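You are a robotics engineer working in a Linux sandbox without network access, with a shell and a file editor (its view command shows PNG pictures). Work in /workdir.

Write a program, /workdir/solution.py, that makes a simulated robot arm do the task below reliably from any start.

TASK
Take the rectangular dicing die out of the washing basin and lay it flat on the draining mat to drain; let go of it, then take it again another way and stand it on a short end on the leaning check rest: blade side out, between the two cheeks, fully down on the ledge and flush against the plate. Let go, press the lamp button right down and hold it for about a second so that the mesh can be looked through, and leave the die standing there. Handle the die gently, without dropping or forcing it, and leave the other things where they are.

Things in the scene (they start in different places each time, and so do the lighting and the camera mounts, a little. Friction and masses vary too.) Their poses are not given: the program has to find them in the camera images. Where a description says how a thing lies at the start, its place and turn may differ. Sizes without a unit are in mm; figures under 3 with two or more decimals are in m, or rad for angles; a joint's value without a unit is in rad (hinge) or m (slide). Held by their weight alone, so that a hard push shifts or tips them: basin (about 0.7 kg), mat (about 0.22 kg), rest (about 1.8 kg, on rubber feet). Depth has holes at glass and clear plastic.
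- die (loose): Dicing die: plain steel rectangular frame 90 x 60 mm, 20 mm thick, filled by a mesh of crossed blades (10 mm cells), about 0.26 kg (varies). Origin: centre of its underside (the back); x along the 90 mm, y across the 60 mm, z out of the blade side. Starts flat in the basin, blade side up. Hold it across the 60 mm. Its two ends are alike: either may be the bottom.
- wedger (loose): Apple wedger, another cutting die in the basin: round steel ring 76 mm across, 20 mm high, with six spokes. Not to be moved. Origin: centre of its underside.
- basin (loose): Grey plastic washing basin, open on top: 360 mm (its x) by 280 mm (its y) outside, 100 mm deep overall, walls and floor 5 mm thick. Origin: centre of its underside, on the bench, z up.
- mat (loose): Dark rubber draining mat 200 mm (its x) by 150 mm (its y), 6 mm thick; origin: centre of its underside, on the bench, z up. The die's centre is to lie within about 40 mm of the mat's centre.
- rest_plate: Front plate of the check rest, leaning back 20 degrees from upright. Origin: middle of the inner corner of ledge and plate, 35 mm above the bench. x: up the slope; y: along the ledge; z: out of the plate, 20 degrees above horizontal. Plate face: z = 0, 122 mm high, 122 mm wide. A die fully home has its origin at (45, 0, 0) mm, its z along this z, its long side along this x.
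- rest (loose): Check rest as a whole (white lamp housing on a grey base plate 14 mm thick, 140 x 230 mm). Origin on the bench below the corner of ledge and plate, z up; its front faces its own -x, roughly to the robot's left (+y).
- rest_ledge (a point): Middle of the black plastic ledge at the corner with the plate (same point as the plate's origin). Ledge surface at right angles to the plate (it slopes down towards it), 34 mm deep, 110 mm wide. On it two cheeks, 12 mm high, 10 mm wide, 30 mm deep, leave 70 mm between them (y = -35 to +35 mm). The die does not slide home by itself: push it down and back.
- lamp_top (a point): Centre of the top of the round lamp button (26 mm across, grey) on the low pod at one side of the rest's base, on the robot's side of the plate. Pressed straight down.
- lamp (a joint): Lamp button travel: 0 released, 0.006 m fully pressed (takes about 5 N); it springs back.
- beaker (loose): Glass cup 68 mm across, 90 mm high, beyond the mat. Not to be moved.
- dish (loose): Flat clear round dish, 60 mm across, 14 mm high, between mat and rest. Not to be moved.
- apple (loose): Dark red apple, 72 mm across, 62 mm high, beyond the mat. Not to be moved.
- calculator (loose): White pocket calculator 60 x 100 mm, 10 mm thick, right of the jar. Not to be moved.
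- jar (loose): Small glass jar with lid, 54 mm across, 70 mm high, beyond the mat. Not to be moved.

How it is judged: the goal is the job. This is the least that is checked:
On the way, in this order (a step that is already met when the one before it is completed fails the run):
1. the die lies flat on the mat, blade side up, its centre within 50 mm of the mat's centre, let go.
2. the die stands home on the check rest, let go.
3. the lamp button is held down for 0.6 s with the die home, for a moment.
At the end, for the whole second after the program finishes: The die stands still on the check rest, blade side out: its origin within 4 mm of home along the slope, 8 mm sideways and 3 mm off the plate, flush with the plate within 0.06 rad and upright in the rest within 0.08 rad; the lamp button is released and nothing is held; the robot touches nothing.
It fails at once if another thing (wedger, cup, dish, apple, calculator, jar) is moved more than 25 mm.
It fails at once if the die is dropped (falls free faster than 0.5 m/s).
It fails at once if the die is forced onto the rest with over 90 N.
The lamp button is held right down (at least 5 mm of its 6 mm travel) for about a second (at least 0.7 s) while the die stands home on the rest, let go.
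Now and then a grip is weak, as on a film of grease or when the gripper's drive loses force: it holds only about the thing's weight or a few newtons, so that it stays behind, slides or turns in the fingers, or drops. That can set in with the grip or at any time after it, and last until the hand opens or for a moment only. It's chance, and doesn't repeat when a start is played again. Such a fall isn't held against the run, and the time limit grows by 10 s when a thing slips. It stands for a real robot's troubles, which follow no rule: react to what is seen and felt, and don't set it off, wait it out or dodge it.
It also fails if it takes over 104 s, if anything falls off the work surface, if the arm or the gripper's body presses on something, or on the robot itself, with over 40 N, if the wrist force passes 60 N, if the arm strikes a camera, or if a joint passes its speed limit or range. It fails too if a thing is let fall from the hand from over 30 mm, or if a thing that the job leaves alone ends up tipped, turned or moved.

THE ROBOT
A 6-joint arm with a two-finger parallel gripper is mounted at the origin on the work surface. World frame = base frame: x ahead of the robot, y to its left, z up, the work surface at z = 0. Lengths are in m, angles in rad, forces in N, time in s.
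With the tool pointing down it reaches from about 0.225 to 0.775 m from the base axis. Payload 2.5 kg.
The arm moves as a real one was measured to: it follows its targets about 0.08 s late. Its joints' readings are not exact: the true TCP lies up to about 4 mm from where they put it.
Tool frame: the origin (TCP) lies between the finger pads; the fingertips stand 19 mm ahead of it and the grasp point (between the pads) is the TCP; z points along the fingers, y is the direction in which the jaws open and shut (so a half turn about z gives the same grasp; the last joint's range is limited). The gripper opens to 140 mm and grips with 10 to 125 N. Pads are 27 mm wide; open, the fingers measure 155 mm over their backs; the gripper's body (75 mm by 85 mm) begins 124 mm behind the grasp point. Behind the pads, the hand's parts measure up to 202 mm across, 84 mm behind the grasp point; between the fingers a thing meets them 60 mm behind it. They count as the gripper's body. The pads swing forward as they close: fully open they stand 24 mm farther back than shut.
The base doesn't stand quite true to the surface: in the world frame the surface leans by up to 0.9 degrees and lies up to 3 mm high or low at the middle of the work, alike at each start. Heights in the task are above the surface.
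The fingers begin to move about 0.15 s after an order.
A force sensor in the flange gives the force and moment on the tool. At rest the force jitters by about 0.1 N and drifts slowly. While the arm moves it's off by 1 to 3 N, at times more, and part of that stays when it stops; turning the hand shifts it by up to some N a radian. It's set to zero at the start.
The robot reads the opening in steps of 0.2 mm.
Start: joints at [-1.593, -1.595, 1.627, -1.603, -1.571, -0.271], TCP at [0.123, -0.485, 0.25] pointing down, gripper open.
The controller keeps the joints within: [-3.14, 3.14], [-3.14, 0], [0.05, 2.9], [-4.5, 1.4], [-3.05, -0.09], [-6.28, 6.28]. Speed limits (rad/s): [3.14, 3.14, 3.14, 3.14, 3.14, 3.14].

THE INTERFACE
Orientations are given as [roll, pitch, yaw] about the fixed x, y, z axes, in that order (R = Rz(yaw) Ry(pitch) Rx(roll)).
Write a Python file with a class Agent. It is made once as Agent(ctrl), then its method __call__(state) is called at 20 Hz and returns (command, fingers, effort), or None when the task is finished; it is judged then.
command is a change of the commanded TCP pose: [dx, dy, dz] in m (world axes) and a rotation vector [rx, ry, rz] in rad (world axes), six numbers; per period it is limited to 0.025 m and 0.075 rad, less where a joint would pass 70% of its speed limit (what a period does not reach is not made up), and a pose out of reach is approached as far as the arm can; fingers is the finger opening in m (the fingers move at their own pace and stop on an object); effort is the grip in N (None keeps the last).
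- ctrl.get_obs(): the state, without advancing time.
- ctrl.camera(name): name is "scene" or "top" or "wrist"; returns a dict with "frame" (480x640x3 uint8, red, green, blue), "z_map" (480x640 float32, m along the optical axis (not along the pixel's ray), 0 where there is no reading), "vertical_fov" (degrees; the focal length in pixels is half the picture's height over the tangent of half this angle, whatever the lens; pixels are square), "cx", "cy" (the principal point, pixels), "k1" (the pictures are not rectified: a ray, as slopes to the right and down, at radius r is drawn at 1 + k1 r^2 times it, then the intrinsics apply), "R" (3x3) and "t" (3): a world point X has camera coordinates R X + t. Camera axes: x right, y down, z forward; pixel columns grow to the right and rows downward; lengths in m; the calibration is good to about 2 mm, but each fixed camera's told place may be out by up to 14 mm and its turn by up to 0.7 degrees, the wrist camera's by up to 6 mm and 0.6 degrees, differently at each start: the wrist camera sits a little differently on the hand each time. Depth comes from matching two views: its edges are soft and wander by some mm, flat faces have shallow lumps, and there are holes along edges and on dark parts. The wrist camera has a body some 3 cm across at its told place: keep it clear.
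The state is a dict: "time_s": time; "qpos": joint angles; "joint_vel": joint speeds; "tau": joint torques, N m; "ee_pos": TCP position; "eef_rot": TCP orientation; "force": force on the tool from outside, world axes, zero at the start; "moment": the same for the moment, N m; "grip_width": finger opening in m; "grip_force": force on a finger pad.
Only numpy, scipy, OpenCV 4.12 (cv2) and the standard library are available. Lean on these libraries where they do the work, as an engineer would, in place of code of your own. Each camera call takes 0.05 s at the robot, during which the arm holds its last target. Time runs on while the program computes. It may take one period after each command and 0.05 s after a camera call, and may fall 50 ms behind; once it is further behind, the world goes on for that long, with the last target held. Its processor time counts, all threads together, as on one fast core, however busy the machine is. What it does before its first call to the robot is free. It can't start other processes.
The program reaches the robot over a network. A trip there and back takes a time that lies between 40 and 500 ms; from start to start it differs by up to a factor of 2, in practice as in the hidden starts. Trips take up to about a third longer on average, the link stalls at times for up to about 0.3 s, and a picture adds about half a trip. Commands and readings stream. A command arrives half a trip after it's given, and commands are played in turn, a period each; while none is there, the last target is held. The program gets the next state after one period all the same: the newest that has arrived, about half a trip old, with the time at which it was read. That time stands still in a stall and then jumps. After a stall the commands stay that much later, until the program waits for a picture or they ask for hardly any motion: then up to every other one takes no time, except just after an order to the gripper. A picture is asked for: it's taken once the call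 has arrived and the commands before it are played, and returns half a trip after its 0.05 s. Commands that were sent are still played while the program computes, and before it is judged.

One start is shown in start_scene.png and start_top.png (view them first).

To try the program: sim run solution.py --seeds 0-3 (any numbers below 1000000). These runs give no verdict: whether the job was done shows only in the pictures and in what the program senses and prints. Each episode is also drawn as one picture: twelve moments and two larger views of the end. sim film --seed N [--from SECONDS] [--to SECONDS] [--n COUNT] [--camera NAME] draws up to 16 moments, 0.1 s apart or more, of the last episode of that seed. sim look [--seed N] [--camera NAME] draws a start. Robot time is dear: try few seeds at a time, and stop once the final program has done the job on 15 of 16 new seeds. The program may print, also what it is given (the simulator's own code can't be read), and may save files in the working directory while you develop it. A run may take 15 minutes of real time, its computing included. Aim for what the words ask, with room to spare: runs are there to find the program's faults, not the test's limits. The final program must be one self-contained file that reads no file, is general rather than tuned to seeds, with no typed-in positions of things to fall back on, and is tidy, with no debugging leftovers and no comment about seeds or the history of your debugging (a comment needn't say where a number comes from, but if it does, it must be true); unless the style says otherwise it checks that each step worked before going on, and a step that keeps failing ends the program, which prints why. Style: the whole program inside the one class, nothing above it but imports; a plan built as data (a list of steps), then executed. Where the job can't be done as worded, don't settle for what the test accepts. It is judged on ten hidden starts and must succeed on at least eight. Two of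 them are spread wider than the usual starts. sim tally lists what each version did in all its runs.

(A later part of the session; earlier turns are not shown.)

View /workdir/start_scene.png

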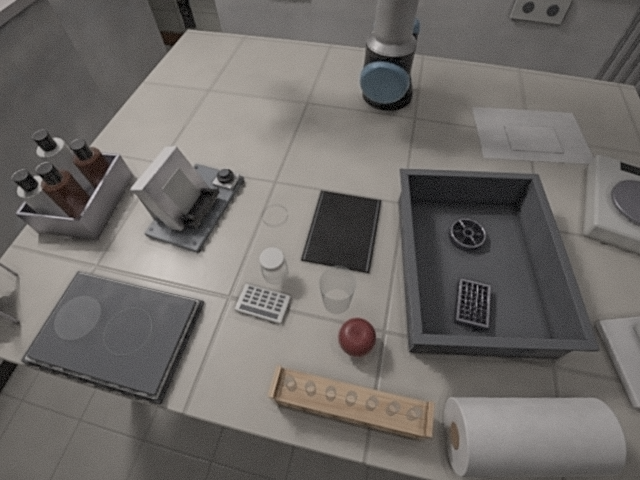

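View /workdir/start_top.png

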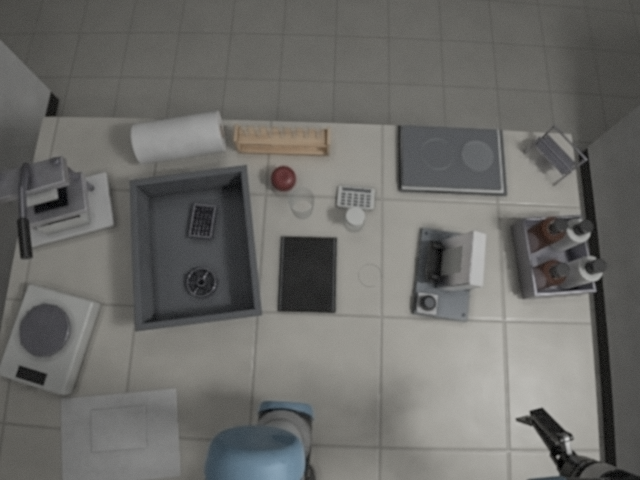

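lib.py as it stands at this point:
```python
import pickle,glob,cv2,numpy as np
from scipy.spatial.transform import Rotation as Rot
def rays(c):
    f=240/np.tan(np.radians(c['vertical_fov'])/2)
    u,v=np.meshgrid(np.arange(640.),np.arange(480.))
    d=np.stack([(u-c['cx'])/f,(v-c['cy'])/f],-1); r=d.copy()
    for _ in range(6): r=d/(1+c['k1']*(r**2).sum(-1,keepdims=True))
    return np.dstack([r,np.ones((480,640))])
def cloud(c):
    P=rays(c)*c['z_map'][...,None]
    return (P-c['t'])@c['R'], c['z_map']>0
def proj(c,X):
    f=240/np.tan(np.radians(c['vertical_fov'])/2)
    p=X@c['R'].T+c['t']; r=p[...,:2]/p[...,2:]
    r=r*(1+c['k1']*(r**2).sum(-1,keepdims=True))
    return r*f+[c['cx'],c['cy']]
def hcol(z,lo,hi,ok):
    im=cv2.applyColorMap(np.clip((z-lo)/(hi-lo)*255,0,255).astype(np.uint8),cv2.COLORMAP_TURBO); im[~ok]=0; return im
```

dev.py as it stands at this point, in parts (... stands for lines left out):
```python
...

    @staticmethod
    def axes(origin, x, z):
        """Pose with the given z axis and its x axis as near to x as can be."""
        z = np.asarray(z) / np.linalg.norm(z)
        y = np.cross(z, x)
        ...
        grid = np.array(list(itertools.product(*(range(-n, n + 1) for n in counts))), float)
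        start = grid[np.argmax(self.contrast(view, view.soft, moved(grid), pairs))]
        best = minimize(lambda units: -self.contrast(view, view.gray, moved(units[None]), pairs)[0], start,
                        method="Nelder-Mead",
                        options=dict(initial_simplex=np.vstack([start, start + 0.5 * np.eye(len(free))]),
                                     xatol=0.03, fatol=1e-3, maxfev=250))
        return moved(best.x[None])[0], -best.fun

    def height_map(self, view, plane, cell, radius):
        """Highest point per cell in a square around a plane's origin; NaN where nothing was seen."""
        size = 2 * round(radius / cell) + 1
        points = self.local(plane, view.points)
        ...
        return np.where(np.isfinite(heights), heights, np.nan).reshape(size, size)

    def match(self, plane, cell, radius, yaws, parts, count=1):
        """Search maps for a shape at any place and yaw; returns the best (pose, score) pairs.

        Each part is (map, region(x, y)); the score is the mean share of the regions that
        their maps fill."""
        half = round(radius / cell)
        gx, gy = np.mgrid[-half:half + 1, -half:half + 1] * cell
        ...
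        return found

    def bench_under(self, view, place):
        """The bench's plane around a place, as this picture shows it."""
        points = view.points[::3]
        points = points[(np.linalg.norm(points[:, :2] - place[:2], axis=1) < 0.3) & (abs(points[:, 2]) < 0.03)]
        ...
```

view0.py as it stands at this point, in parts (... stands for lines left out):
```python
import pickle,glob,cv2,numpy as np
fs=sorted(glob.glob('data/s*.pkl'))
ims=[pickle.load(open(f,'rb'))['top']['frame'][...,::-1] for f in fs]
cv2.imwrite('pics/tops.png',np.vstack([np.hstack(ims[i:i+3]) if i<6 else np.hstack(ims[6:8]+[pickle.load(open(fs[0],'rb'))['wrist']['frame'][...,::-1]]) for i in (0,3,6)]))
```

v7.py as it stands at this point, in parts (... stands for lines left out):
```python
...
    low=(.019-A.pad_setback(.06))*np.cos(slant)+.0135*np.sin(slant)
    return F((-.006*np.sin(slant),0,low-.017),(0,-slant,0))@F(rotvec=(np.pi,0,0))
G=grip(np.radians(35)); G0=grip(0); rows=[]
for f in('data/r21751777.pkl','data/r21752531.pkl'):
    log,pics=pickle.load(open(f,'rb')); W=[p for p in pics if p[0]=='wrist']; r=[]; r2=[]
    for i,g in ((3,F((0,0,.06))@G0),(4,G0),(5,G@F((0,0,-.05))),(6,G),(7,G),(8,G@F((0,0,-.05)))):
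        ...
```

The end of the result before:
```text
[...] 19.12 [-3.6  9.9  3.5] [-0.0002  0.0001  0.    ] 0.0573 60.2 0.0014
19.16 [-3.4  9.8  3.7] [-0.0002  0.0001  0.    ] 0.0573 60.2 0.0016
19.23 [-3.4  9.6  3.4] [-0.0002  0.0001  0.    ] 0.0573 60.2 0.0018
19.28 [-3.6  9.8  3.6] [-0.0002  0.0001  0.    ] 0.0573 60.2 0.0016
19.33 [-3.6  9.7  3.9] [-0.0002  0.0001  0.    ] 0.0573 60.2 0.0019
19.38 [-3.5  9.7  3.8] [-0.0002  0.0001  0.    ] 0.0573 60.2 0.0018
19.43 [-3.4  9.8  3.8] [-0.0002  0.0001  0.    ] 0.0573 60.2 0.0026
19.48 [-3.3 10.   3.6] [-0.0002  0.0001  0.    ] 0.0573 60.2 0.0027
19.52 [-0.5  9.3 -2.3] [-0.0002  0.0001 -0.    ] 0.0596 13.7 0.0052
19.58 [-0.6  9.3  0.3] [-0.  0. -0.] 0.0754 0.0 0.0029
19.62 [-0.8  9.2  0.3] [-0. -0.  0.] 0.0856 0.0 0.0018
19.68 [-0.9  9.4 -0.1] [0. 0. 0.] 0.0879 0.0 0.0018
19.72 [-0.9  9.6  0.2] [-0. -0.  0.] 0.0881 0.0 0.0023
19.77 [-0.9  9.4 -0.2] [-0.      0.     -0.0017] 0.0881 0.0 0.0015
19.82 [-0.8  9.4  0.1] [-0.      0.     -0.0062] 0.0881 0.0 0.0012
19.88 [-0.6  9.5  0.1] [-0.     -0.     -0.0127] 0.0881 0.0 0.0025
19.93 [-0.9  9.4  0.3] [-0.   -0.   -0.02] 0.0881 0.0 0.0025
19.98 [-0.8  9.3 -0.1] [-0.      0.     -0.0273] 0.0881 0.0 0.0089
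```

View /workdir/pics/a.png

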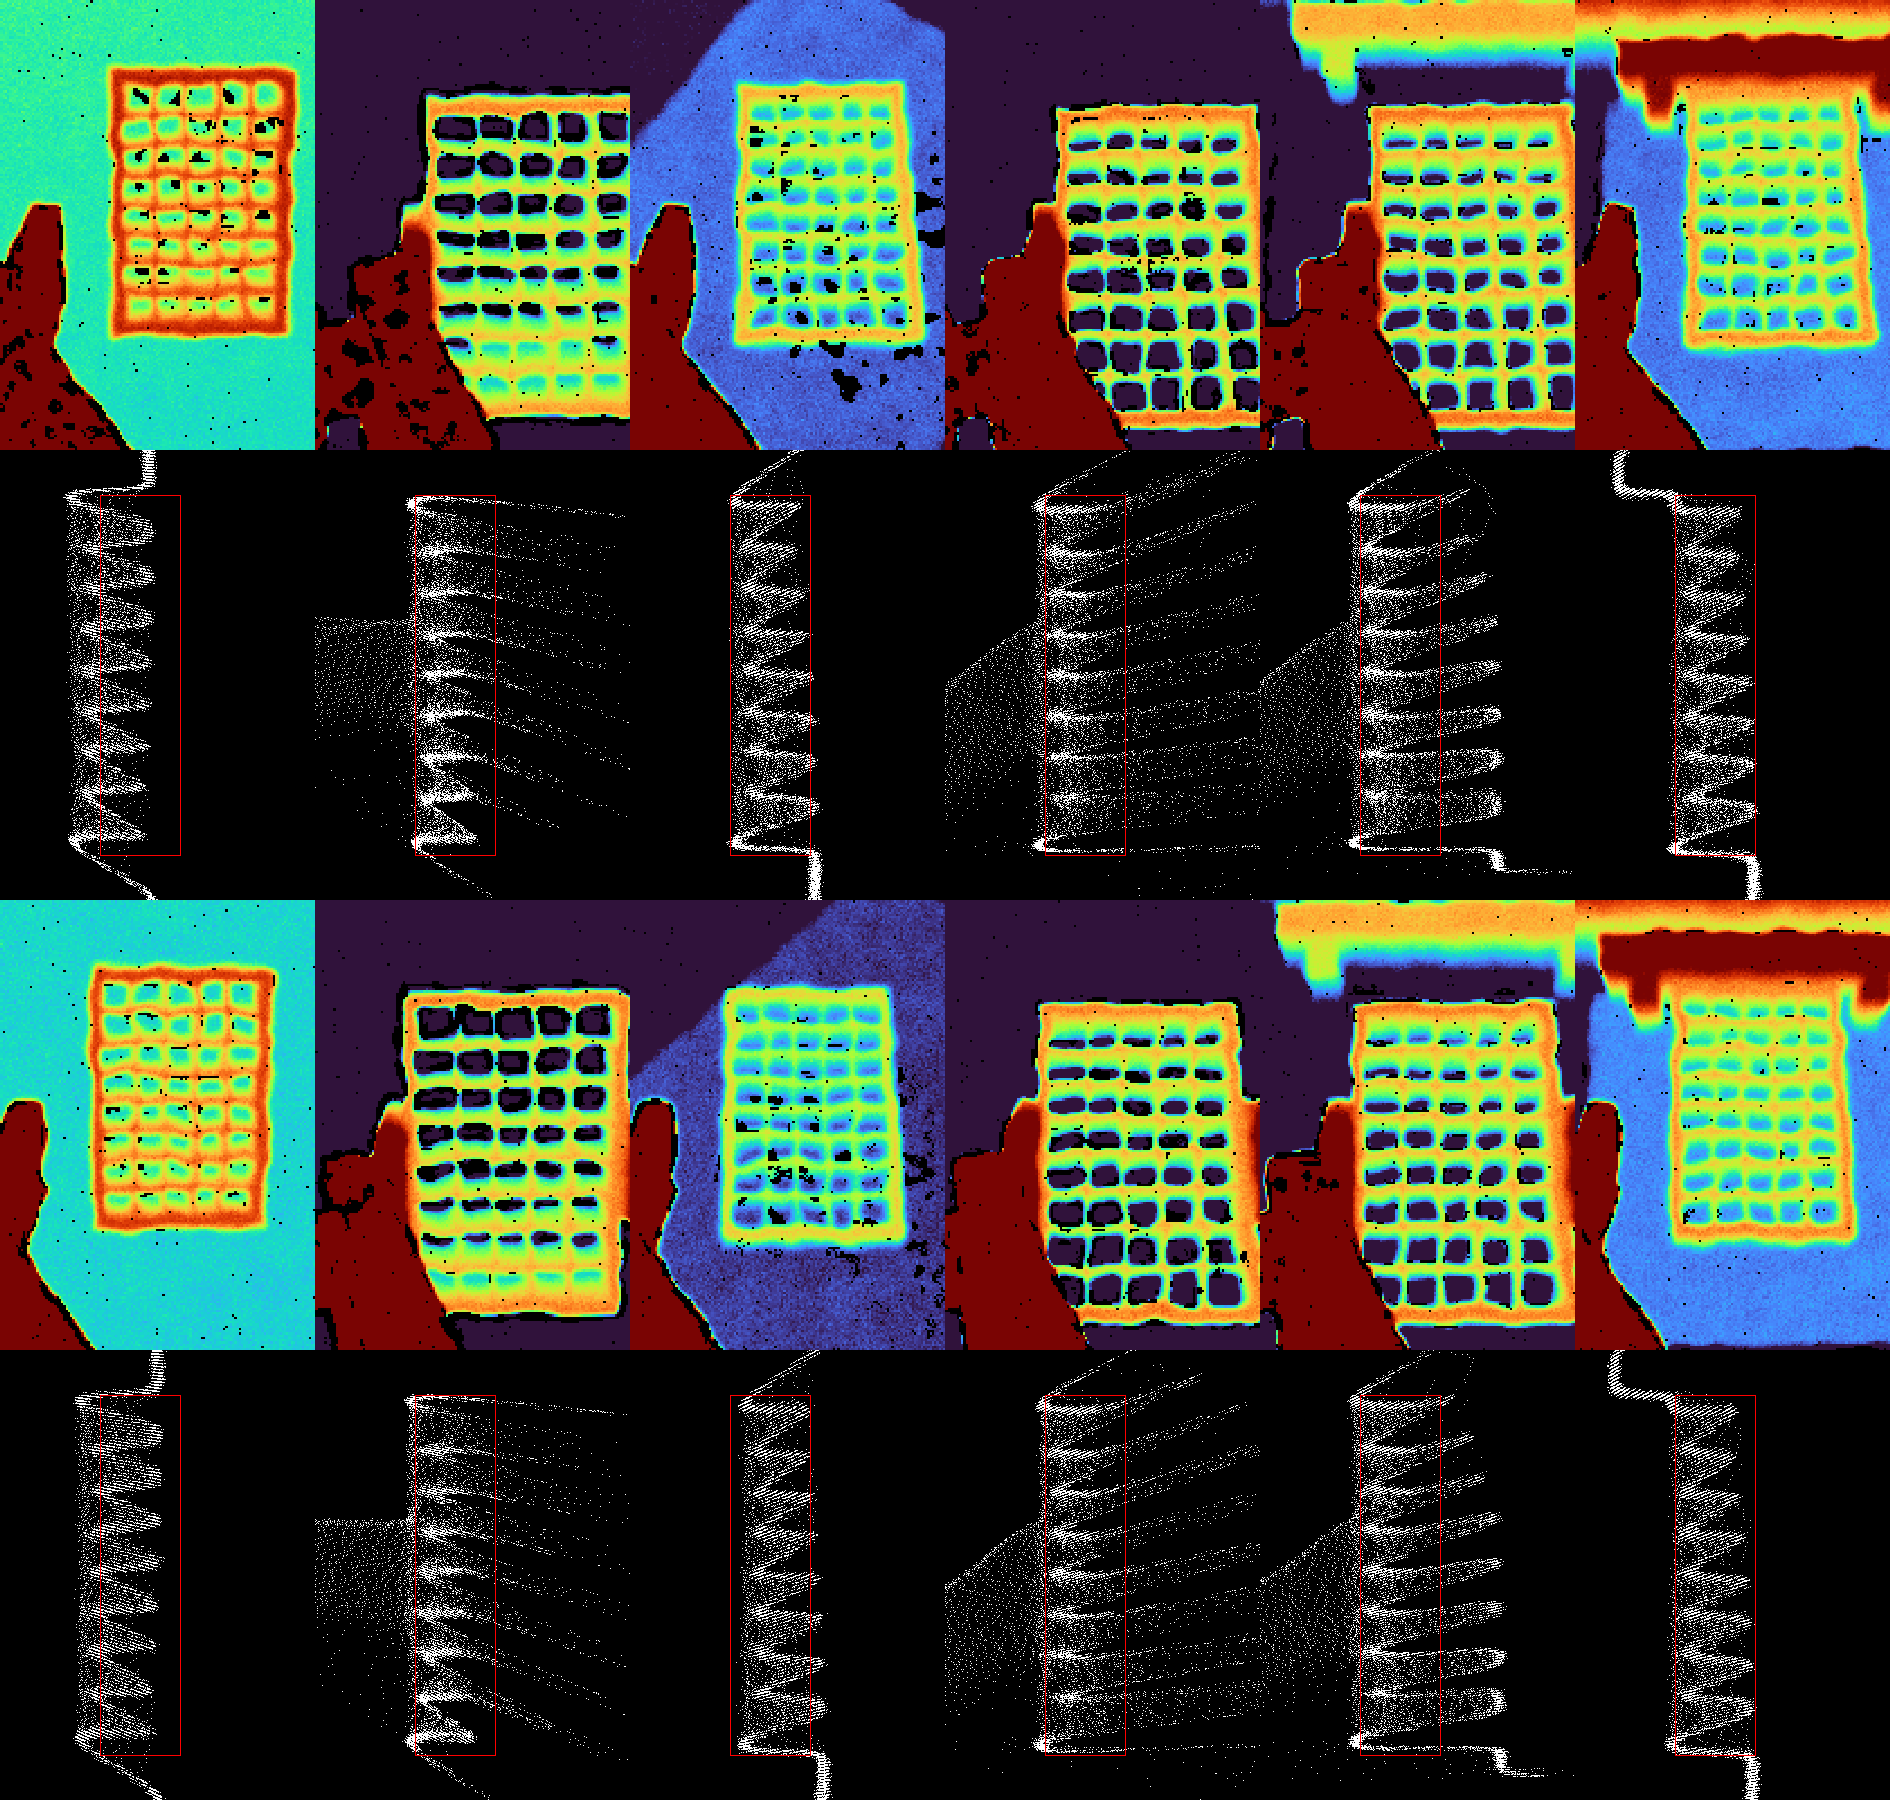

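```bash
cd /workdir; cat > solution.py <<'E'
import itertools
from collections import deque
from types import SimpleNamespace

import cv2
import numpy as np
from scipy.optimize import minimize
from scipy.spatial.transform import Rotation


class Agent:
    """Drains the dicing die on the mat, stands it on the check rest and presses the lamp button.

    Poses are 4x4 matrices. The die's pose is that of the middle of its blade face, z out of it.
    A grip is the tool's pose in the die's frame. Steps and motions are generators that yield
    one command per period; a step that does not work raises StepFailed.
    """

    class StepFailed(Exception):
        """A step's check did not hold; the text says why."""

    PERIOD = 0.05
    TRIES = 4                       # failures of one step that end the program
    TIP, PAD = 0.019, 0.027         # fingertips ahead of the TCP; width of a pad
    LENGTH, WIDTH, THICK = 0.09, 0.06, 0.02     # the die
    LEAN = np.radians(20)           # the rest's plate, back from upright
    SLANT = np.radians(35)          # second grip: half of the 70 degrees the die must be turned
    WIDE, READY, SHUT = 0.14, 0.086, 0.04       # finger openings
    GRIP_FORCE = 50.0
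    UP = np.array([0.0, 0.0, 1.0])

    def __init__(self, ctrl):
        self.ctrl = ctrl
        self.rays = {}
        self.mount_fix = np.eye(4)
        self.history = deque(maxlen=8)
        self.state = self.target = None
        self.opening = self.WIDE
        self.holding = self.drained = False
        self.basin = self.mat = self.plate = self.button = self.die = self.grip = self.last_place = None
        self.surroundings = None
        self.die_points = self.die_model()
        self.half_turn = self.frame(rotvec=(0, 0, np.pi))
        self.plate_on_rest = self.frame((0, 0, 0.035), (0, self.LEAN - np.pi / 2, 0))
        self.home_on_plate = self.frame((self.LENGTH / 2, 0, self.THICK)) @ self.half_turn
        self.program = self.execute(self.make_plan())

    def __call__(self, state):
        self.state = state
        self.history.append(state)
        if self.target is None:
            self.target = self.coordinates(self.measured_tool())
        command = next(self.program, None)
        return None if command is None else (command, self.opening, self.GRIP_FORCE)

    # ------------------------------------------------------------------ the plan

    def make_plan(self):
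        """The steps in order: what to do, when it is needed, and where to resume if it fails."""
        def step(name, action, needed=lambda: True, resume=None):
            return dict(name=name, action=action, needed=needed, resume=resume or name)

        return [
            step("survey the bench", self.survey),
            step("measure the rest", self.measure_rest),
            step("measure the mat", self.measure_mat),
            step("find the die", self.find_die, lambda: not self.holding),
            step("take the die from above", self.take_from_above,
                 lambda: not (self.holding or self.ready_on_mat() or self.drained and self.on_rest()),
                 resume="find the die"),
            step("lay the die on the mat", self.lay_on_mat, lambda: self.holding, resume="find the die"),
            step("check the die on the mat", self.check_on_mat, lambda: not (self.drained and self.on_rest()),
                 resume="find the die"),
            step("take the die aslant", self.take_aslant, resume="find the die"),
            step("stand the die on the rest", self.stand_on_rest, resume="find the die"),
            step("check the die on the rest", self.check_home, resume="find the die"),
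            step("press the lamp button", self.press_button),
            step("withdraw and check again", self.check_end, resume="find the die"),
        ]

    def execute(self, plan):
        names = [step["name"] for step in plan]
        failures = dict.fromkeys(names, 0)
        index = 0
        while index < len(plan):
            step = plan[index]
            index += 1
            if not step["needed"]():
                continue
            try:
                yield from step["action"]()
                self.report(f"{step['name']}: done")
            except self.StepFailed as reason:
                failures[step["name"]] += 1
                self.report(f"{step['name']}: failed, {reason}")
                if failures[step["name"]] >= self.TRIES:
                    self.report(f"giving up: '{step['name']}' failed {self.TRIES} times")
                    return
                index = names.index(step["resume"])

    def report(self, text):
        print(f"{self.state['time_s']:5.1f} s  {text}")

    def require(self, condition, reason):
        if not condition:
            raise self.StepFailed(reason)

    # ------------------------------------------------------------------ the steps

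    def survey(self):
        """Find basin, mat and rest roughly, and correct the wrist camera's place by the fingertips."""
        yield from self.wait(self.PERIOD)
        layout = self.find_layout(self.picture("top"))
        for name, (_, score) in layout.items():
            self.require(score > 0.7, f"no {name} in the top picture (match {score:.2f})")
        self.basin, self.mat = layout["basin"][0], layout["mat"][0]
        self.plate = layout["rest"][0] @ self.plate_on_rest
        self.last_place = self.basin[:3, 3]
        view = self.picture("wrist")
        seen, score = self.find_fingertips(view)
        self.require(score > 0.2, f"fingertips not seen (contrast {score:.2f})")
        self.mount_fix = np.linalg.inv(view.camera) @ self.tool() @ np.linalg.inv(seen) @ view.camera

    def measure_rest(self):
        """Look at the rest with the hand turned as it will be for standing the die."""
        viewpoint = self.raised(self.home(0.03, 0.05) @ self.make_grip(self.SLANT), 0.04)
        yield from self.move(self.raised(viewpoint, 0.07), viewpoint)
        view = yield from self.look()
        plate, score = self.find_plate(view)
        self.require(score > 0.15, f"plate and ledge not recognised (contrast {score:.2f})")
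        self.plate = plate
        self.button = self.find_button(view)

    def measure_mat(self):
        """Look at the mat; its frame gets the heading that the die is to have on it."""
        heading = np.arctan2(self.mat[1, 3], self.mat[0, 3]) + 0.8     # the slanted hand clears basin and base
        yield from self.move(self.pointing_down((*self.mat[:2, 3], 0.17), heading))
        view = yield from self.look()
        bench = self.bench_under(view, self.mat[:3, 3])
        mat, score = self.find_mat(view, bench, 0.004, 0.2, self.yaw(self.mat) + np.radians(np.arange(-9, 10, 3)))
        self.require(score > 0.7, f"mat not recognised (match {score:.2f})")
        self.mat = self.axes(mat[:3, 3], (np.cos(heading), np.sin(heading), 0), mat[:3, 2]) @ self.frame((0, 0, 0.006))

    def find_die(self):
        """Look for the die where it was last, then over mat, rest and basin."""
        yield from self.back_out()
        self.opening = self.WIDE
        front = self.world(self.plate, (0, 0, 0.08))
        for place in (self.last_place, self.mat[:3, 3], front, self.basin[:3, 3]):
            yield from self.move(self.pointing_down((*place[:2], 0.2), 0.3))
            view = yield from self.look()
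            die, score = self.search_die(view, place)
            if score > 0.35:
                self.die, self.surroundings = die, view.points
                return
        raise self.StepFailed("the die is nowhere to be seen")

    def take_from_above(self):
        if np.cos(self.yaw(self.die) - 0.5) < 0:
            self.die = self.die @ self.half_turn
        options = [(self.make_grip(np.radians(slant), along), opening)
                   for slant in (0, 20, -20, 35, -35) for along in (0, 0.02, -0.02) for opening in (self.READY, 0.074)]
        room = [min(self.clearance(self.die @ grip, opening), 0.005) for grip, opening in options]
        self.require(max(room) > -0.004, "no room for the hand around the die")
        grip, self.opening = options[np.argmax(room)]
        over = self.die @ grip @ self.frame((0, 0, -0.05))
        yield from self.move(self.raised(over, max(0.15 - over[2, 3], 0)), over)
        self.refit_die((yield from self.look()))
        yield from self.take(grip)

    def lay_on_mat(self):
        spot = self.mat @ self.frame((0, 0, self.THICK))
        tool, goal = self.tool(), spot @ self.grip
        height = goal[2, 3] + 0.125                         # over the basin's rim
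        yield from self.move(self.raised(tool, max(height - tool[2, 3], 0)), self.raised(goal, 0.125),
                             self.raised(goal, 0.025))
        self.measure_grip((yield from self.look()))
        yield from self.move(self.raised(spot @ self.grip, 0.004), speed=0.1)
        touched = yield from self.touch(-self.UP, 0.012, 3.0)
        self.require(touched, "the die did not meet the mat")
        yield from self.release()

    def check_on_mat(self):
        """Look at the die from where the second grip starts."""
        if self.die[:3, 0] @ self.mat[:3, 0] < 0:
            self.die = self.die @ self.half_turn
        self.opening = self.READY
        yield from self.move(self.raised(self.tool(), 0.04), self.die @ self.make_grip(self.SLANT) @ self.frame((0, 0, -0.05)))
        self.refit_die((yield from self.look()))
        self.require(self.ready_on_mat(), "the die is not flat in the middle of the mat")
        self.drained = True

    def take_aslant(self):
        grip = self.make_grip(self.SLANT)
        if self.on_rest():
            if self.die[2, 0] > 0:
                self.die = self.die @ self.half_turn
            self.opening = self.READY
            over = self.die @ grip @ self.frame((0, 0, -0.05))
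            yield from self.move(self.raised(over, 0.07), over)
            self.refit_die((yield from self.look()))
        yield from self.take(grip)

    def stand_on_rest(self):
        """Bring the die between the cheeks, back against the plate, then down onto the ledge."""
        if self.on_rest():
            route = [self.frame(0.02 * self.plate[:3, 0] + 0.005 * self.plate[:3, 2]) @ self.tool()]
        else:
            route = [self.raised(self.tool(), 0.085), self.home(0.035, 0.06) @ self.grip]
        yield from self.move(*route, self.home(0.022, 0.015) @ self.grip)
        self.measure_grip((yield from self.look()))
        yield from self.move(self.home(0.02, 0.006) @ self.grip, self.home(0.004, 0.003) @ self.grip, speed=0.05)
        yield from self.touch(-self.plate[:3, 2], 0.008, 2.5, preload=0.0001)
        yield from self.touch(-self.plate[:3, 0], 0.010, 4.0)
        yield from self.release()
        yield from self.move(self.tool() @ self.frame((0, 0, -0.05)), speed=0.15)

    def check_home(self):
        view = yield from self.look()
        self.refit_die(view)
        near = self.local(self.plate, view.points)
        beside = self.box(near[:, 0] - 0.065, near[:, 1], 0.1, 0.11) & ~self.box(near[:, 0] - 0.045, near[:, 1], 0.104, 0.086)
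        self.plate = self.flatten(self.plate, view.points[beside], (0.005, 0.002))
        error = np.linalg.inv(self.home()) @ self.die
        shift, turn = error[:3, 3], Rotation.from_matrix(error[:3, :3]).as_rotvec()
        text = f"{np.round(1000 * shift, 1)} mm and {np.round(turn, 3)} rad from home"
        self.require(np.all(abs(shift) < (0.003, 0.006, 0.002)) and np.all(abs(turn) < 0.04), f"the die is {text}")
        self.report(f"the die is {text}")

    def press_button(self):
        """Press with the shut fingertips as far as the hard stop and hold there."""
        on_button = self.pointing_down(self.button + self.TIP * self.UP, self.yaw(self.home()))
        yield from self.back_out(0.15)
        self.opening = 0.0
        yield from self.move(self.raised(on_button, 0.09), self.raised(on_button, 0.003))
        yield from self.settle()
        free = self.force()
        bottomed = yield from self.touch(-self.UP, 0.014, 7.5, preload=0.0002)
        yield from self.wait(1.0)
        depth, push = on_button[2, 3] - self.state["ee_pos"][2], (self.force() - free)[2]
        yield from self.move(self.raised(on_button, 0.09))
        text = f"{1000 * depth:.1f} mm down with {push:.1f} N"
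        self.require(bottomed and depth > 0.004 and push > 4.0, f"the button was only {text}")
        self.report(f"the button was held {text}")

    def check_end(self):
        self.opening = self.READY
        yield from self.move(self.home() @ self.make_grip(self.SLANT) @ self.frame((0, 0, -0.09)))
        yield from self.check_home()

    # ------------------------------------------------------------------ handling the die

    def make_grip(self, slant, along=0.0):
        """Grip across the die's width, the hand leaning over its -x end, the pads 3.5 mm short of its back."""
        lowest = (self.TIP - self.pad_setback(self.WIDTH)) * np.cos(slant) + self.PAD / 2 * np.sin(abs(slant))
        origin = (along - 0.006 * np.sin(slant), 0, lowest - self.THICK + 0.0035)
        return self.frame(origin, (0, -slant, 0)) @ self.frame(rotvec=(np.pi, 0, 0))

    def home(self, above=0.0, ahead=0.0):
        """The die's pose on the rest, moved up the slope and out from the plate; its x points down the slope."""
        return self.plate @ self.frame((above, 0, ahead)) @ self.home_on_plate

    def ready_on_mat(self):
        """Does the die lie flat near the mat's middle, headed so that it can be taken aslant?"""
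        lying = np.linalg.inv(self.mat) @ self.die
        return (np.linalg.norm(lying[:2, 3]) < 0.03 and abs(lying[2, 3] - self.THICK) < 0.006
                and lying[2, 2] > np.cos(0.08) and abs(lying[0, 0]) > np.cos(0.4))

    def on_rest(self):
        standing = np.linalg.inv(self.home()) @ self.die
        return np.linalg.norm(standing[:3, 3]) < 0.035 and standing[2, 2] > np.cos(0.5) and abs(standing[0, 0]) > np.cos(0.6)

    def clearance(self, tool, opening):
        """Least gap between the hand at a pose and the seen things that are not the die."""
        points = self.surroundings[np.linalg.norm(self.surroundings - tool[:3, 3], axis=1) < 0.25]
        x, y, z = self.local(self.die, points).T
        points = points[~self.box(x, y, self.LENGTH + 0.012, self.WIDTH + 0.012) & (z > 0.008 - self.THICK)]
        x, y, z = self.local(tool, points).T
        half = opening / 2
        across = np.interp(-z, (0.035, 0.045, 0.084, 0.124), (half + 0.008, half + 0.033, 0.063 + 0.28 * opening, 0.063))
        through = np.interp(-z, (0.035, 0.06, 0.11, 0.124), (0.014, 0.02, 0.02, 0.04))
        gaps = np.max([abs(y) - across, abs(x) - through, z - self.TIP], axis=0)
        return np.sort(np.r_[gaps, np.ones(6)])[5]          # a few stray points do not count

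    def refit_die(self, view):
        die, score = self.fit_die(view, self.die, {0: (0.012, 0.002), 1: (0.008, 0.002), 2: (0.006, 0.003),
                                                   4: (0.07, 0.07), 5: (0.07, 0.07)})
        self.require(score > 0.35, f"the die is not where it should be (fit {score:.2f})")
        self.die, self.last_place = die, die[:3, 3]

    def measure_grip(self, view):
        """See how the die sits in the fingers: it can slide along the pads and turn between them."""
        tool = self.measured_tool()
        die, score = self.fit_die(view, tool @ np.linalg.inv(self.grip),
                                  {0: (0.024, 0.002), 2: (0.015, 0.003), 4: (0.8, 0.08)})
        self.require(score > 0.3, f"the die is not seen in the fingers (fit {score:.2f})")
        held = np.linalg.inv(die) @ tool
        slant = np.arctan2(held[0, 2], -held[2, 2])
        self.grip = self.frame((held[0, 3], 0, held[2, 3]), (0, -slant, 0)) @ self.frame(rotvec=(np.pi, 0, 0))

    def take(self, grip):
        yield from self.move(self.die @ grip, speed=0.12)
        yield from self.settle()
        yield from self.set_fingers(self.SHUT)
        width = self.state["grip_width"]
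        if abs(width - self.WIDTH) > 0.006:
            yield from self.set_fingers(self.READY)
            raise self.StepFailed(f"the fingers closed to {1000 * width:.0f} mm")
        self.grip, self.holding = grip, True

    def release(self):
        self.holding = False
        self.die = self.tool() @ np.linalg.inv(self.grip)
        self.last_place = self.die[:3, 3]
        yield from self.set_fingers(self.READY)

    # ------------------------------------------------------------------ motion

    def tool(self):
        """The commanded pose of the tool."""
        return self.frame(self.target[:3], Rotation.from_euler("xyz", self.target[3:]).as_rotvec())

    def measured_tool(self):
        return self.frame(self.state["ee_pos"], Rotation.from_euler("xyz", self.state["eef_rot"]).as_rotvec())

    def force(self):
        return np.mean([state["force"] for state in self.history][-4:], axis=0)

    def command(self, target):
        """One period's command."""
        turn = Rotation.from_euler("xyz", target[3:]) * Rotation.from_euler("xyz", self.target[3:]).inv()
        shift, self.target = target[:3] - self.target[:3], target
        yield np.r_[shift, turn.as_rotvec()]
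        if self.holding and self.state["grip_width"] < self.WIDTH - 0.01:
            self.holding, self.last_place = False, self.history[-3]["ee_pos"]
            raise self.StepFailed("the die slipped out of the fingers")

    def wait(self, seconds):
        for _ in range(round(seconds / self.PERIOD)):
            yield from self.command(self.target)

    def move(self, *poses, speed=0.4):
        """Move smoothly by way of the poses, rounding the corners; back off from a collision."""
        start = last = self.target
        legs, begin, before = [], 0.0, 0.0
        for pose in poses:
            goal = self.coordinates(pose)
            change, last = goal - last, goal
            length = np.linalg.norm(change[:3])
            duration = max(1.5 * length / speed, 1.2 * np.linalg.norm(change[3:]), 2 * np.sqrt(length), 0.15)
            begin += before - 0.3 * min(before, duration)
            before = duration
            legs.append((begin, duration, change))
        begins, durations, changes = map(np.array, zip(*legs))
        for tick in range(1, int((begin + before) / self.PERIOD) + 2):
            share = np.clip((tick * self.PERIOD - begins) / durations, 0, 1)
            yield from self.command(start + (3 * share ** 2 - 2 * share ** 3) @ changes)
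            oldest = self.history[0]
            if tick > len(self.history) + 4 and np.linalg.norm(self.state["force"] - oldest["force"]) > 20:
                for _ in range(6):
                    yield from self.command(self.target + np.r_[np.clip((oldest["ee_pos"] - self.target[:3]) / 2, -0.014, 0.014), 0, 0, 0])
                raise self.StepFailed("the hand ran into something")

    def settle(self):
        """Wait until the arm stands at its target."""
        for _ in range(40):
            if np.linalg.norm(self.state["ee_pos"] - self.target[:3]) < 0.0015 and abs(self.state["joint_vel"]).max() < 0.01:
                return
            yield from self.wait(self.PERIOD)
        self.target = self.coordinates(self.measured_tool())
        raise self.StepFailed("the arm did not reach its target")

    def look(self):
        yield from self.settle()
        return self.picture("wrist")

    def back_out(self, height=0.2):
        """Draw the empty hand back along its fingers, and up."""
        if self.target[2] < height - 0.01:
            yield from self.set_fingers(self.READY if self.opening == self.SHUT else self.opening)
            back = self.tool() @ self.frame((0, 0, -0.04))
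            yield from self.move(back, self.raised(back, max(height - back[2, 3], 0)))

    def touch(self, direction, reach, limit, preload=0.0):
        """Creep along a direction until the force against it passes a limit; returns whether it did.

        The target is kept within a short lead of the newest reading, so a slow or stalled
        link cannot drive the hand hard into the contact."""
        yield from self.settle()
        yield from self.wait(0.15)
        start, origin, free = self.target, self.state["ee_pos"], self.force()
        along, sent = np.r_[direction, 0, 0, 0], 0.0
        for _ in range(round(10 / self.PERIOD)):
            gone, push = (self.state["ee_pos"] - origin) @ direction, (free - self.state["force"]) @ direction
            if push > limit:
                yield from self.command(start + (gone + preload) * along)
                yield from self.wait(0.2)
                return True
            if gone > reach:
                break
            sent = max(sent, min(sent + 0.0035 * self.PERIOD, gone + 0.0008 + 0.00012 * max(push, 0)))
            yield from self.command(start + sent * along)
        return False

    def set_fingers(self, opening):
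        """Order an opening and wait until the fingers are there or stand on something."""
        self.opening = opening
        for tick in range(40):
            widths = [state["grip_width"] for state in self.history][-3:]
            stopped = opening < widths[-1] and tick > 10 and np.ptp(widths) < 0.0005 and (self.state["grip_force"] > 5 or tick > 25)
            if abs(widths[-1] - opening) < 0.002 or stopped:
                return
            yield from self.wait(self.PERIOD)

    # ------------------------------------------------------------------ geometry

    @staticmethod
    def frame(origin=(0, 0, 0), rotvec=(0, 0, 0)):
        """Pose, or stack of poses, from an origin and a rotation vector."""
        origin, rotvec = np.asarray(origin, float), np.array(rotvec, float)
        pose = np.zeros(np.broadcast_shapes(origin.shape, rotvec.shape)[:-1] + (4, 4))
        pose[..., :3, :3] = Rotation.from_rotvec(rotvec).as_matrix()
        pose[..., :3, 3] = origin
        pose[..., 3, 3] = 1
        return pose

    @staticmethod
    def axes(origin, x, z):
        """Pose with the given z axis and its x axis as near to x as can be."""
        z = np.asarray(z) / np.linalg.norm(z)
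        y = np.cross(z, x)
        y /= np.linalg.norm(y)
        return np.vstack([np.column_stack([np.cross(y, z), y, z, origin]), [0, 0, 0, 1]])

    @staticmethod
    def coordinates(pose):
        """Position, roll, pitch and yaw of a tool pose; the roll is continuous around pointing down."""
        roll, pitch, yaw = Rotation.from_matrix(pose[:3, :3]).as_euler("xyz")
        return np.r_[pose[:3, 3], roll % (2 * np.pi), pitch, yaw]

    def pointing_down(self, place, yaw):
        return self.frame(place, (0, 0, yaw)) @ self.frame(rotvec=(np.pi, 0, 0))

    def raised(self, pose, height):
        return self.frame((0, 0, height)) @ pose

    @staticmethod
    def local(pose, points):
        return (points - pose[:3, 3]) @ pose[:3, :3]

    @staticmethod
    def world(pose, points):
        return np.asarray(points) @ pose[:3, :3].T + pose[:3, 3]

    @staticmethod
    def yaw(pose):
        return np.arctan2(pose[1, 0], pose[0, 0])

    @staticmethod
    def box(x, y, length, width):
        return (abs(x) < length / 2) & (abs(y) < width / 2)

    @staticmethod
    def pad_setback(opening):
        """How far the pads stand behind their shut place: an arc of 100 mm radius, 24 mm when wide open."""
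        return 0.1 * (0.9988 - np.sqrt(1 - (opening / 0.2 - 0.049) ** 2))

    def flatten(self, pose, points, bands):
        """Move and tilt a pose so that its xy plane fits the points within ever narrower bands of it."""
        for band in bands:
            near = self.local(pose, points)
            near = near[abs(near[:, 2]) < band]
            self.require(len(near) > 30, "too little depth on a surface")
            a, b, c = np.linalg.lstsq(np.c_[near[:, :2], np.ones(len(near))], near[:, 2], rcond=None)[0]
            pose = pose @ self.axes((0, 0, c), (1, 0, 0), (-a, -b, 1))
        return pose

    # ------------------------------------------------------------------ pictures

    def picture(self, name):
        """Take a picture: log brightness, depth, world points and the camera's model."""
        raw = self.ctrl.camera(name)
        focal = 240 / np.tan(np.radians(raw["vertical_fov"]) / 2)
        if name not in self.rays:
            matrix = np.array([[focal, 0, raw["cx"]], [0, focal, raw["cy"]], [0, 0, 1]])
            pixels = np.mgrid[0:480:2, 0:640:2][::-1].reshape(2, -1).T.astype(np.float32)
            slopes = cv2.undistortPoints(pixels[:, None], matrix, np.array([raw["k1"], 0, 0, 0]))
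            self.rays[name] = np.c_[slopes[:, 0], np.ones(len(pixels))]
        camera = np.eye(4)
        camera[:3, :3], camera[:3, 3] = raw["R"].T, -raw["R"].T @ raw["t"]
        if name == "wrist":
            camera = camera @ self.mount_fix
        sparse = raw["z_map"][::2, ::2].ravel()
        gray = np.log(cv2.cvtColor(raw["frame"], cv2.COLOR_RGB2GRAY).astype(np.float32) + 20)
        depth = np.where(raw["z_map"] > 0, raw["z_map"], 2).astype(np.float32)      # holes count as far
        return SimpleNamespace(
            camera=camera, focal=focal, centre=(raw["cx"], raw["cy"]), k1=raw["k1"],
            gray=cv2.GaussianBlur(gray, (0, 0), 0.8), depth=cv2.medianBlur(depth, 3),
            points=self.world(camera, (self.rays[name] * sparse[:, None])[sparse > 0]))

    @staticmethod
    def sample(view, image, poses, points):
        """Image values at a model's points (N, 3) for each of its poses (K, 4, 4), and the points' depths."""
        poses = (np.linalg.inv(view.camera) @ poses).astype(np.float32)
        seen = poses[:, :3, :3] @ points.T.astype(np.float32) + poses[:, :3, 3:]
        u, v = seen[:, 0] / seen[:, 2], seen[:, 1] / seen[:, 2]
        scale = np.float32(view.focal) * (1 + np.float32(view.k1) * np.minimum(u * u + v * v, 2))
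        columns, rows = u * scale + np.float32(view.centre[0]), v * scale + np.float32(view.centre[1])
        return cv2.remap(image, columns, rows, cv2.INTER_LINEAR, borderMode=cv2.BORDER_REPLICATE), seen[:, 2]

    def align(self, score, pose, search):
        """Maximise score(poses) around a pose: a grid search, then a local one.

        search maps each free coordinate (0-2 shifts, 3-5 turns, in the pose's own axes)
        to (reach, step). Returns the best pose and its score."""
        free = list(search)
        steps = np.array([step for _, step in search.values()])

        def moved(units):
            change = np.zeros((len(units), 6))
            change[:, free] = units * steps
            return pose @ self.frame(change[:, :3], change[:, 3:])

        counts = [round(reach / step) for reach, step in search.values()]
        grid = np.array(list(itertools.product(*(range(-n, n + 1) for n in counts))), float)
        start = grid[np.argmax(score(moved(grid)))]
        simplex = np.vstack([start, start + 0.5 * np.eye(len(free))])
        best = minimize(lambda units: -score(moved(units[None]))[0], start, method="Nelder-Mead",
                        options=dict(initial_simplex=simplex, xatol=0.03, fatol=1e-3, maxfev=250))
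        return moved(best.x[None])[0], -best.fun

    def align_edges(self, view, pose, edges, search):
        """Fit straight edges, each (start, end, step towards the dark side, samples) in mm, to a picture."""
        points = np.vstack([np.linspace(start, end, count)[:, None] + [np.negative(to_dark), to_dark]
                            for start, end, to_dark, count in edges]).reshape(-1, 3) / 1000

        def contrast(poses):
            values, _ = self.sample(view, view.gray, poses, points)
            return np.tanh((values[:, ::2] - values[:, 1::2]) / 0.6).mean(axis=1)

        return self.align(contrast, pose, search)

    def height_map(self, view, plane, cell, radius):
        """Highest point per cell in a square around a plane's origin; NaN where nothing was seen."""
        size = 2 * round(radius / cell) + 1
        points = self.local(plane, view.points)
        index = np.round(points[:, :2] / cell).astype(int) + size // 2
        keep = (index >= 0).all(axis=1) & (index < size).all(axis=1) & (points[:, 2] < 0.17)
        heights = np.full(size * size, -np.inf)
        np.maximum.at(heights, index[keep] @ (size, 1), points[keep, 2])
        return np.where(np.isfinite(heights), heights, np.nan).reshape(size, size)

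    def match(self, plane, cell, radius, yaws, parts, count=1):
        """Search maps for a shape at any place and yaw; returns the best (pose, score) pairs.

        Each part is (map, region(x, y)); the score is the mean share of the regions that
        their maps fill."""
        half = round(radius / cell)
        gx, gy = np.mgrid[-half:half + 1, -half:half + 1] * cell
        maps = [layer.astype(np.float32) for layer, _ in parts]
        scores = np.zeros((len(yaws),) + maps[0].shape, np.float32)
        for score, yaw in zip(scores, yaws):
            x, y = gx * np.cos(yaw) + gy * np.sin(yaw), gy * np.cos(yaw) - gx * np.sin(yaw)
            for layer, (_, region) in zip(maps, parts):
                kernel = region(x, y).astype(np.float32)
                score += cv2.filter2D(layer, -1, kernel / kernel.sum() / len(parts), borderType=cv2.BORDER_CONSTANT)
        found = []
        for _ in range(count):
            k, i, j = np.unravel_index(np.argmax(scores), scores.shape)
            place = (np.array([i, j]) - len(maps[0]) // 2) * cell
            found.append((plane @ self.frame((*place, 0), (0, 0, yaws[k])), float(scores[k, i, j])))
            scores[:, max(i - half, 0):i + half, max(j - half, 0):j + half] = 0
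        return found

    def bench_under(self, view, place):
        """The bench's plane around a place, as this picture shows it."""
        points = view.points[::3]
        points = points[(np.linalg.norm(points[:, :2] - place[:2], axis=1) < 0.3) & (abs(points[:, 2]) < 0.03)]
        return self.flatten(self.frame((*place[:2], 0)), points, (0.015, 0.008, 0.004, 0.002, 0.002))

    # ------------------------------------------------------------------ finding things

    def find_layout(self, view):
        """Rough poses and scores of basin, mat and rest, from the top camera's view of the arm's reach."""
        cell, radius, box = 0.008, 0.68, self.box
        bench = self.flatten(self.frame((0.45, 0, 0)), view.points[::7], (0.04, 0.02, 0.01, 0.006, 0.004))
        height = self.height_map(view, bench, cell, radius)
        any_way, facing_left = np.radians(np.arange(-90, 90, 6)), np.radians(np.arange(-150, -24, 6))
        basin, = self.match(bench, cell, 0.24, any_way, [
            (abs(height - 0.095) < 0.025, lambda x, y: box(x, y, 0.37, 0.29) & ~box(x, y, 0.345, 0.265)),
            (abs(height) < 0.04, lambda x, y: box(x, y, 0.30, 0.22))])
        rest, = self.match(bench, cell, 0.16, facing_left, [
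            (abs(height - 0.14) < 0.025, lambda x, y: box(x - 0.062, y, 0.05, 0.12)),           # housing
            (abs(height - 0.045) < 0.018, lambda x, y: box(x + 0.015, y, 0.03, 0.10)            # ledge
             | box(x + 0.025, y + 0.105, 0.03, 0.03)),                                          # button
            (abs(height - 0.016) < 0.009, lambda x, y: box(x, y - 0.078, 0.09, 0.018)           # base plate
             | box(x - 0.035, y + 0.11, 0.04, 0.05)),
            (abs(height) < 0.008, lambda x, y: box(x + 0.072, y + 0.025, 0.025, 0.23))])        # bench in front
        return dict(basin=basin, rest=rest, mat=self.find_mat(view, bench, cell, radius, any_way))

    def find_mat(self, view, bench, cell, radius, yaws):
        """A low, dark rectangle with no low and dark rim around it."""
        height, box = self.height_map(view, bench, cell, radius), self.box
        half = len(height) // 2
        cells = np.c_[np.mgrid[-half:half + 1, -half:half + 1].reshape(2, -1).T * cell, np.full(height.size, 0.006)]
        gray = self.sample(view, view.gray, bench[None], cells)[0].reshape(height.shape)
        bright = gray > np.percentile(gray[abs(height) < 0.016], 75) - 0.65
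        return self.match(bench, cell, 0.15, yaws, [
            (~bright & ~(abs(height) > 0.02), lambda x, y: box(x, y, 0.2, 0.15)),
            (bright, lambda x, y: box(x, y, 0.235, 0.185) & ~box(x, y, 0.2, 0.15))])[0]

    def find_fingertips(self, view):
        """The tool's pose as the wrist camera sees it, from the outlines of the fingertips."""
        opening = self.state["grip_width"]
        tip, edges = 1000 * (self.TIP - self.pad_setback(opening)), []
        for side in (-1, 1):
            inner, outer = side * 500 * opening, side * (500 * opening + 7)
            edges += [((11, inner, tip), (-11, inner, tip), (0, side * 0.8, 0), 12),
                      ((13.2, inner + side, tip), (13.2, outer - side, tip), (-0.8, 0, 0), 8),
                      ((13.2, outer, tip - 3), (13.2, outer, tip - 30), (-0.8, 0, 0), 8),
                      ((-13.2, inner, tip - 3), (-13.2, inner, tip - 25), (0.8, 0, 0), 8)]
        return self.align_edges(view, self.tool(), edges,
                                {0: (0.009, 0.001), 1: (0.009, 0.001), 2: (0.006, 0.002), 5: (0, 0.01)})

    def find_plate(self, view):
        """Pose of the rest's plate: its plane from depth, its place from its window, cheeks and ledge."""
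        plate = self.plate
        bench = self.bench_under(view, plate[:3, 3])
        for bands in ((0.035, 0.015, 0.006), (0.004, 0.002)):
            near = self.local(plate, view.points)
            plate = self.flatten(plate, view.points[self.box(near[:, 0] - 0.065, near[:, 1], 0.07, 0.07)], bands)
        plate = self.axes(plate[:3, 3], bench[:3, 2], plate[:3, 2])
        plate = plate @ self.frame(((0.035 - self.local(bench, plate[:3, 3])[2]) / np.cos(self.LEAN), 0, 0))
        edges = [((3, -28, 0), (3, 28, 0), (-1, 0, 0), 16), ((88, -28, 0), (88, 28, 0), (1, 0, 0), 16)]
        for side in (-1, 1):
            edges += [((20, side * 33, 0), (82, side * 33, 0), (0, side, 0), 20),
                      ((5, side * 34, 0), (11, side * 34, 0), (0, side * 1.5, 0), 6),
                      ((0, side * 55, 8), (0, side * 55, 32), (0, -side, 0), 8)]
        return self.align_edges(view, plate, edges, {0: (0.004, 0.001), 1: (0.035, 0.001)})

    def find_button(self, view):
        """Centre of the button's top: the highest patch on the pod beside the plate."""
        rest = self.plate @ np.linalg.inv(self.plate_on_rest)
        points = self.local(rest, view.points)
        points = points[self.box(points[:, 0] + 0.025, points[:, 1] + 0.105, 0.06, 0.06) & (abs(points[:, 2] - 0.045) < 0.02)]
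        self.require(len(points) > 50, "the lamp button is not seen")
        cap = points[points[:, 2] > np.percentile(points[:, 2], 95) - 0.002]
        return self.world(rest, np.median(cap, axis=0))

    @staticmethod
    def die_model():
        """Points in the plane of the die's face: on its frame, on blade crossings, in its cells, around it."""
        def ring(a, b):
            return ([(x, side * b) for x in np.linspace(-a, a, 13) for side in (-1, 1)]
                    + [(side * a, y) for y in np.linspace(-b, b, 10)[1:-1] for side in (-1, 1)])

        def lattice(rows, columns):
            return list(itertools.product((np.arange(rows) - (rows - 1) / 2) * 10.25,
                                          (np.arange(columns) - (columns - 1) / 2) * 10.4))

        parts = ring(43, 28), lattice(7, 4), lattice(8, 5), ring(49, 34)
        return [np.c_[part, np.zeros(len(part))] / 1000 for part in parts]

    def relief(self, view, poses):
        """How well depth shows the die's face at each pose, 0 to 1: bars in its plane, gaps behind it."""
        seen, expected = self.sample(view, view.depth, poses, np.vstack(self.die_points))
        frame, blades, cells, around = np.split(seen - expected, np.cumsum([len(p) for p in self.die_points[:-1]]), axis=1)
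        solid = 0.6 / (1 + (frame / 0.003) ** 2).astype(float) 
        solid = solid.mean(axis=1) + (0.4 / (1 + (blades / 0.004 - 0.6) ** 2)).mean(axis=1)
        hollow = 0.5 * np.clip(cells / 0.012, 0, 1).mean(axis=1) + 0.5 * np.clip(around / 0.012, 0, 1).mean(axis=1)
        return solid * hollow

    def fit_die(self, view, guess, search):
        """The die's pose near a guess, and its score; the face's plane is fitted to the frame alone."""
        def score(poses):
            return self.relief(view, poses)

        die, _ = self.align(score, guess, search)
        die, best = self.align(score, die, {k: (0, 0.002 if k < 3 else 0.04) for k in range(6)})
        x, y, z = self.local(die, view.points).T
        on_frame = self.box(x, y, 0.089, 0.059) & ~self.box(x, y, 0.083, 0.053) & (abs(z) < 0.002)
        if on_frame.sum() > 60:
            die = self.flatten(die, view.points[on_frame], (0.002,))
        return die, best

    def search_die(self, view, place):
        """Look for the die around a place, lying flat or standing on the rest."""
        cell, box = 0.004, self.box
        bench = self.bench_under(view, place)
        height = self.height_map(view, bench, cell, 0.24)
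        spots = self.match(bench, cell, 0.07, np.radians(np.arange(-90, 90, 10)), [
            (abs(height - 0.022) < 0.011, lambda x, y: box(x, y, 0.092, 0.062) & ~box(x, y, 0.076, 0.046)),
            (height < 0.011, lambda x, y: box(x, y, 0.116, 0.086) & ~box(x, y, 0.098, 0.068))], count=3)
        search = {0: (0.008, 0.002), 1: (0.008, 0.002), 2: (0.003, 0.003), 5: (0.12, 0.06)}
        return max((self.fit_die(view, spot @ self.frame((0, 0, 0.022)), search) for spot, _ in spots), key=lambda fit: fit[1])
E
cat > t2.py <<'E'
from lib import *
import time,importlib,sys
np.set_printoptions(precision=4,suppress=True,linewidth=170)
from solution import Agent
class C:
    def camera(s,n): return s.d
A=Agent(C()); F=A.frame; inv=np.linalg.inv
def pic(p):
    n,c,st,T,fix=p[:5]; A.ctrl.d=c; A.mount_fix=fix; A.state=st; A.target=A.coordinates(T); return A.picture(n)
def six(T): return np.r_[T[:3,3]*1000,np.degrees(Rot.from_matrix(T[:3,:3]).as_rotvec())].round(1)
if __name__=='__main__':
  for f in sorted(glob.glob('data/s*.pkl')):
    d=pickle.load(open(f,'rb')); A.ctrl.d=d['top']; L=A.find_layout(A.picture('top'))
    print({k:(v[0][:2,3].round(3).tolist(),round(np.degrees(A.yaw(v[0]))),round(v[1],2)) for k,v in L.items()})
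  G=A.make_grip(A.SLANT); G0=A.make_grip(0)
  for f in('data/r21751777.pkl','data/r21752531.pkl'):
    log,pics=pickle.load(open(f,'rb')); W=[p for p in pics if p[0]=='wrist']
    L=A.find_layout(pic(pics[0])); A.plate=L['rest'][0]@A.plate_on_rest
    v=pic(W[1]); A.plate,s=A.find_plate(v); print('rest',six(A.plate@inv(A.plate_on_rest)),s,A.find_button(v))
    v=pic(W[2]); t=time.time(); d,s=A.search_die(v,L['basin'][0][:3,3]); print('search',six(d),s,time.time()-t)
    A.die=d; v=pic(W[3]); t=time.time();A.refit_die(v); print('refit',six(A.die),A.relief(v,A.die[None]),time.time()-t); A.surroundings=v.points
    print([round(A.clearance(A.die@G0,o),4) for o in(.086,.074)])
    for i,g in((4,G0),(6,G),(7,G)):
        v=pic(W[i]); t=time.time(); e=A.measured_tool()@inv(g); d,s=A.fit_die(v,e,{0: (0.024, 0.002), 2: (0.015, 0.003), 4: (0.8, 0.08)}); print('hand',six(inv(e)@d),s,time.time()-t)
    for i in (8,10):
        v=pic(W[i]); A.die=A.home()
        try: A.refit_die(v)
        except Exception as e: print(e)
        print('home',six(inv(A.home())@A.die),A.relief(v,A.die[None]))
    v=pic(W[1]); print('none',A.search_die(v,A.plate[:3,3])[1],A.fit_die(v,A.home(),{0:(.012,.002),2:(.02,.003)})[1])
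E
python3 t2.py
```

```text
{'basin': ([0.482, 0.304], 0, 0.97), 'rest': ([0.506, -0.408], -108, 0.96), 'mat': ([0.434, 0.008], 6, 0.93)}
{'basin': ([0.538, 0.248], 0, 0.91), 'rest': ([0.482, -0.328], -108, 0.97), 'mat': ([0.546, -0.072], -6, 0.93)}
{'basin': ([0.514, 0.232], -18, 0.9), 'rest': ([0.474, -0.328], -96, 0.95), 'mat': ([0.506, -0.08], 0, 0.95)}
{'basin': ([0.57, 0.232], -6, 0.92), 'rest': ([0.538, -0.328], -90, 0.96), 'mat': ([0.49, -0.048], 6, 0.94)}
{'basin': ([0.53, 0.328], 0, 0.94), 'rest': ([0.482, -0.408], -84, 0.95), 'mat': ([0.498, -0.008], -6, 0.93)}
{'basin': ([0.538, 0.264], -12, 0.95), 'rest': ([0.498, -0.296], -90, 0.97), 'mat': ([0.578, -0.088], 0, 0.95)}
{'basin': ([0.474, 0.304], 0, 0.95), 'rest': ([0.49, -0.368], -108, 0.95), 'mat': ([0.538, -0.064], 6, 0.93)}
{'basin': ([0.482, 0.304], 0, 0.91), 'rest': ([0.434, -0.32], -90, 0.98), 'mat': ([0.586, -0.08], -12, 0.96)}
rest [ 488.9 -414.4    2.6   -0.7   -0.1 -112.9] 0.4144738018512726 [ 0.4015 -0.3511  0.0482]
search [557.9 327.9  13.8   0.4   0.4  20.1] 0.8428352875419024 0.2357325553894043
refit [558.6 328.9  17.5  -0.8   0.3  19.2] [0.9368] 0.1115865707397461
[np.float64(-0.0269), np.float64(-0.0269)]
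hand [ 0.8  0.1  0.2 -0.3 -0.4 -0.4] 0.7040567425553899 0.07472014427185059
hand [-0.6 -0.   1.3  0.2 -0.1  0. ] 0.6535116451389198 0.0693659782409668
hand [-0.4 -0.   1.2 -0.5 -0.5  0.1] 0.6764771266822314 0.06786680221557617
home [ 0.5  0.8 -1.7 -0.7  0.2 -0.1] [0.8273]
home [ 3.3  2.9 -1.7  0.4  0.5 -0.1] [0.5189]
none 0.28224624444785734 0.25431738661499986
rest [ 484.3 -434.3    2.4   -0.9   -0.4  -87.5] 0.41812238097190857 [ 0.3792 -0.4128  0.0496]
search [619.5 292.4  16.7  -3.7   0.1  -5.1] 0.8819370168236633 0.22725129127502441
refit [620.2 292.6  18.4  -1.5   0.7  -5.7] [0.9065] 0.07053041458129883
[np.float64(-0.0269), np.float64(-0.0269)]
hand [ 1.3  0.3  1.  -1.   0.4 -0.3] 0.6891189169294919 0.07632040977478027
hand [-0.2  0.4  0.9  0.5  0.3 -0.6] 0.6453903776120327 0.07742738723754883
hand [ 0.1 -0.1  1.   0.1  0.1 -0.3] 0.7086712506315868 0.0640096664428711
home [ 0.4  0.6 -1.8 -0.4 -0.3  0.2] [0.7784]
home [ 1.1  1.7 -1.6  0.1 -0.5 -0.2] [0.512]
none 0.2607296618997465 0.24767906672495962
```

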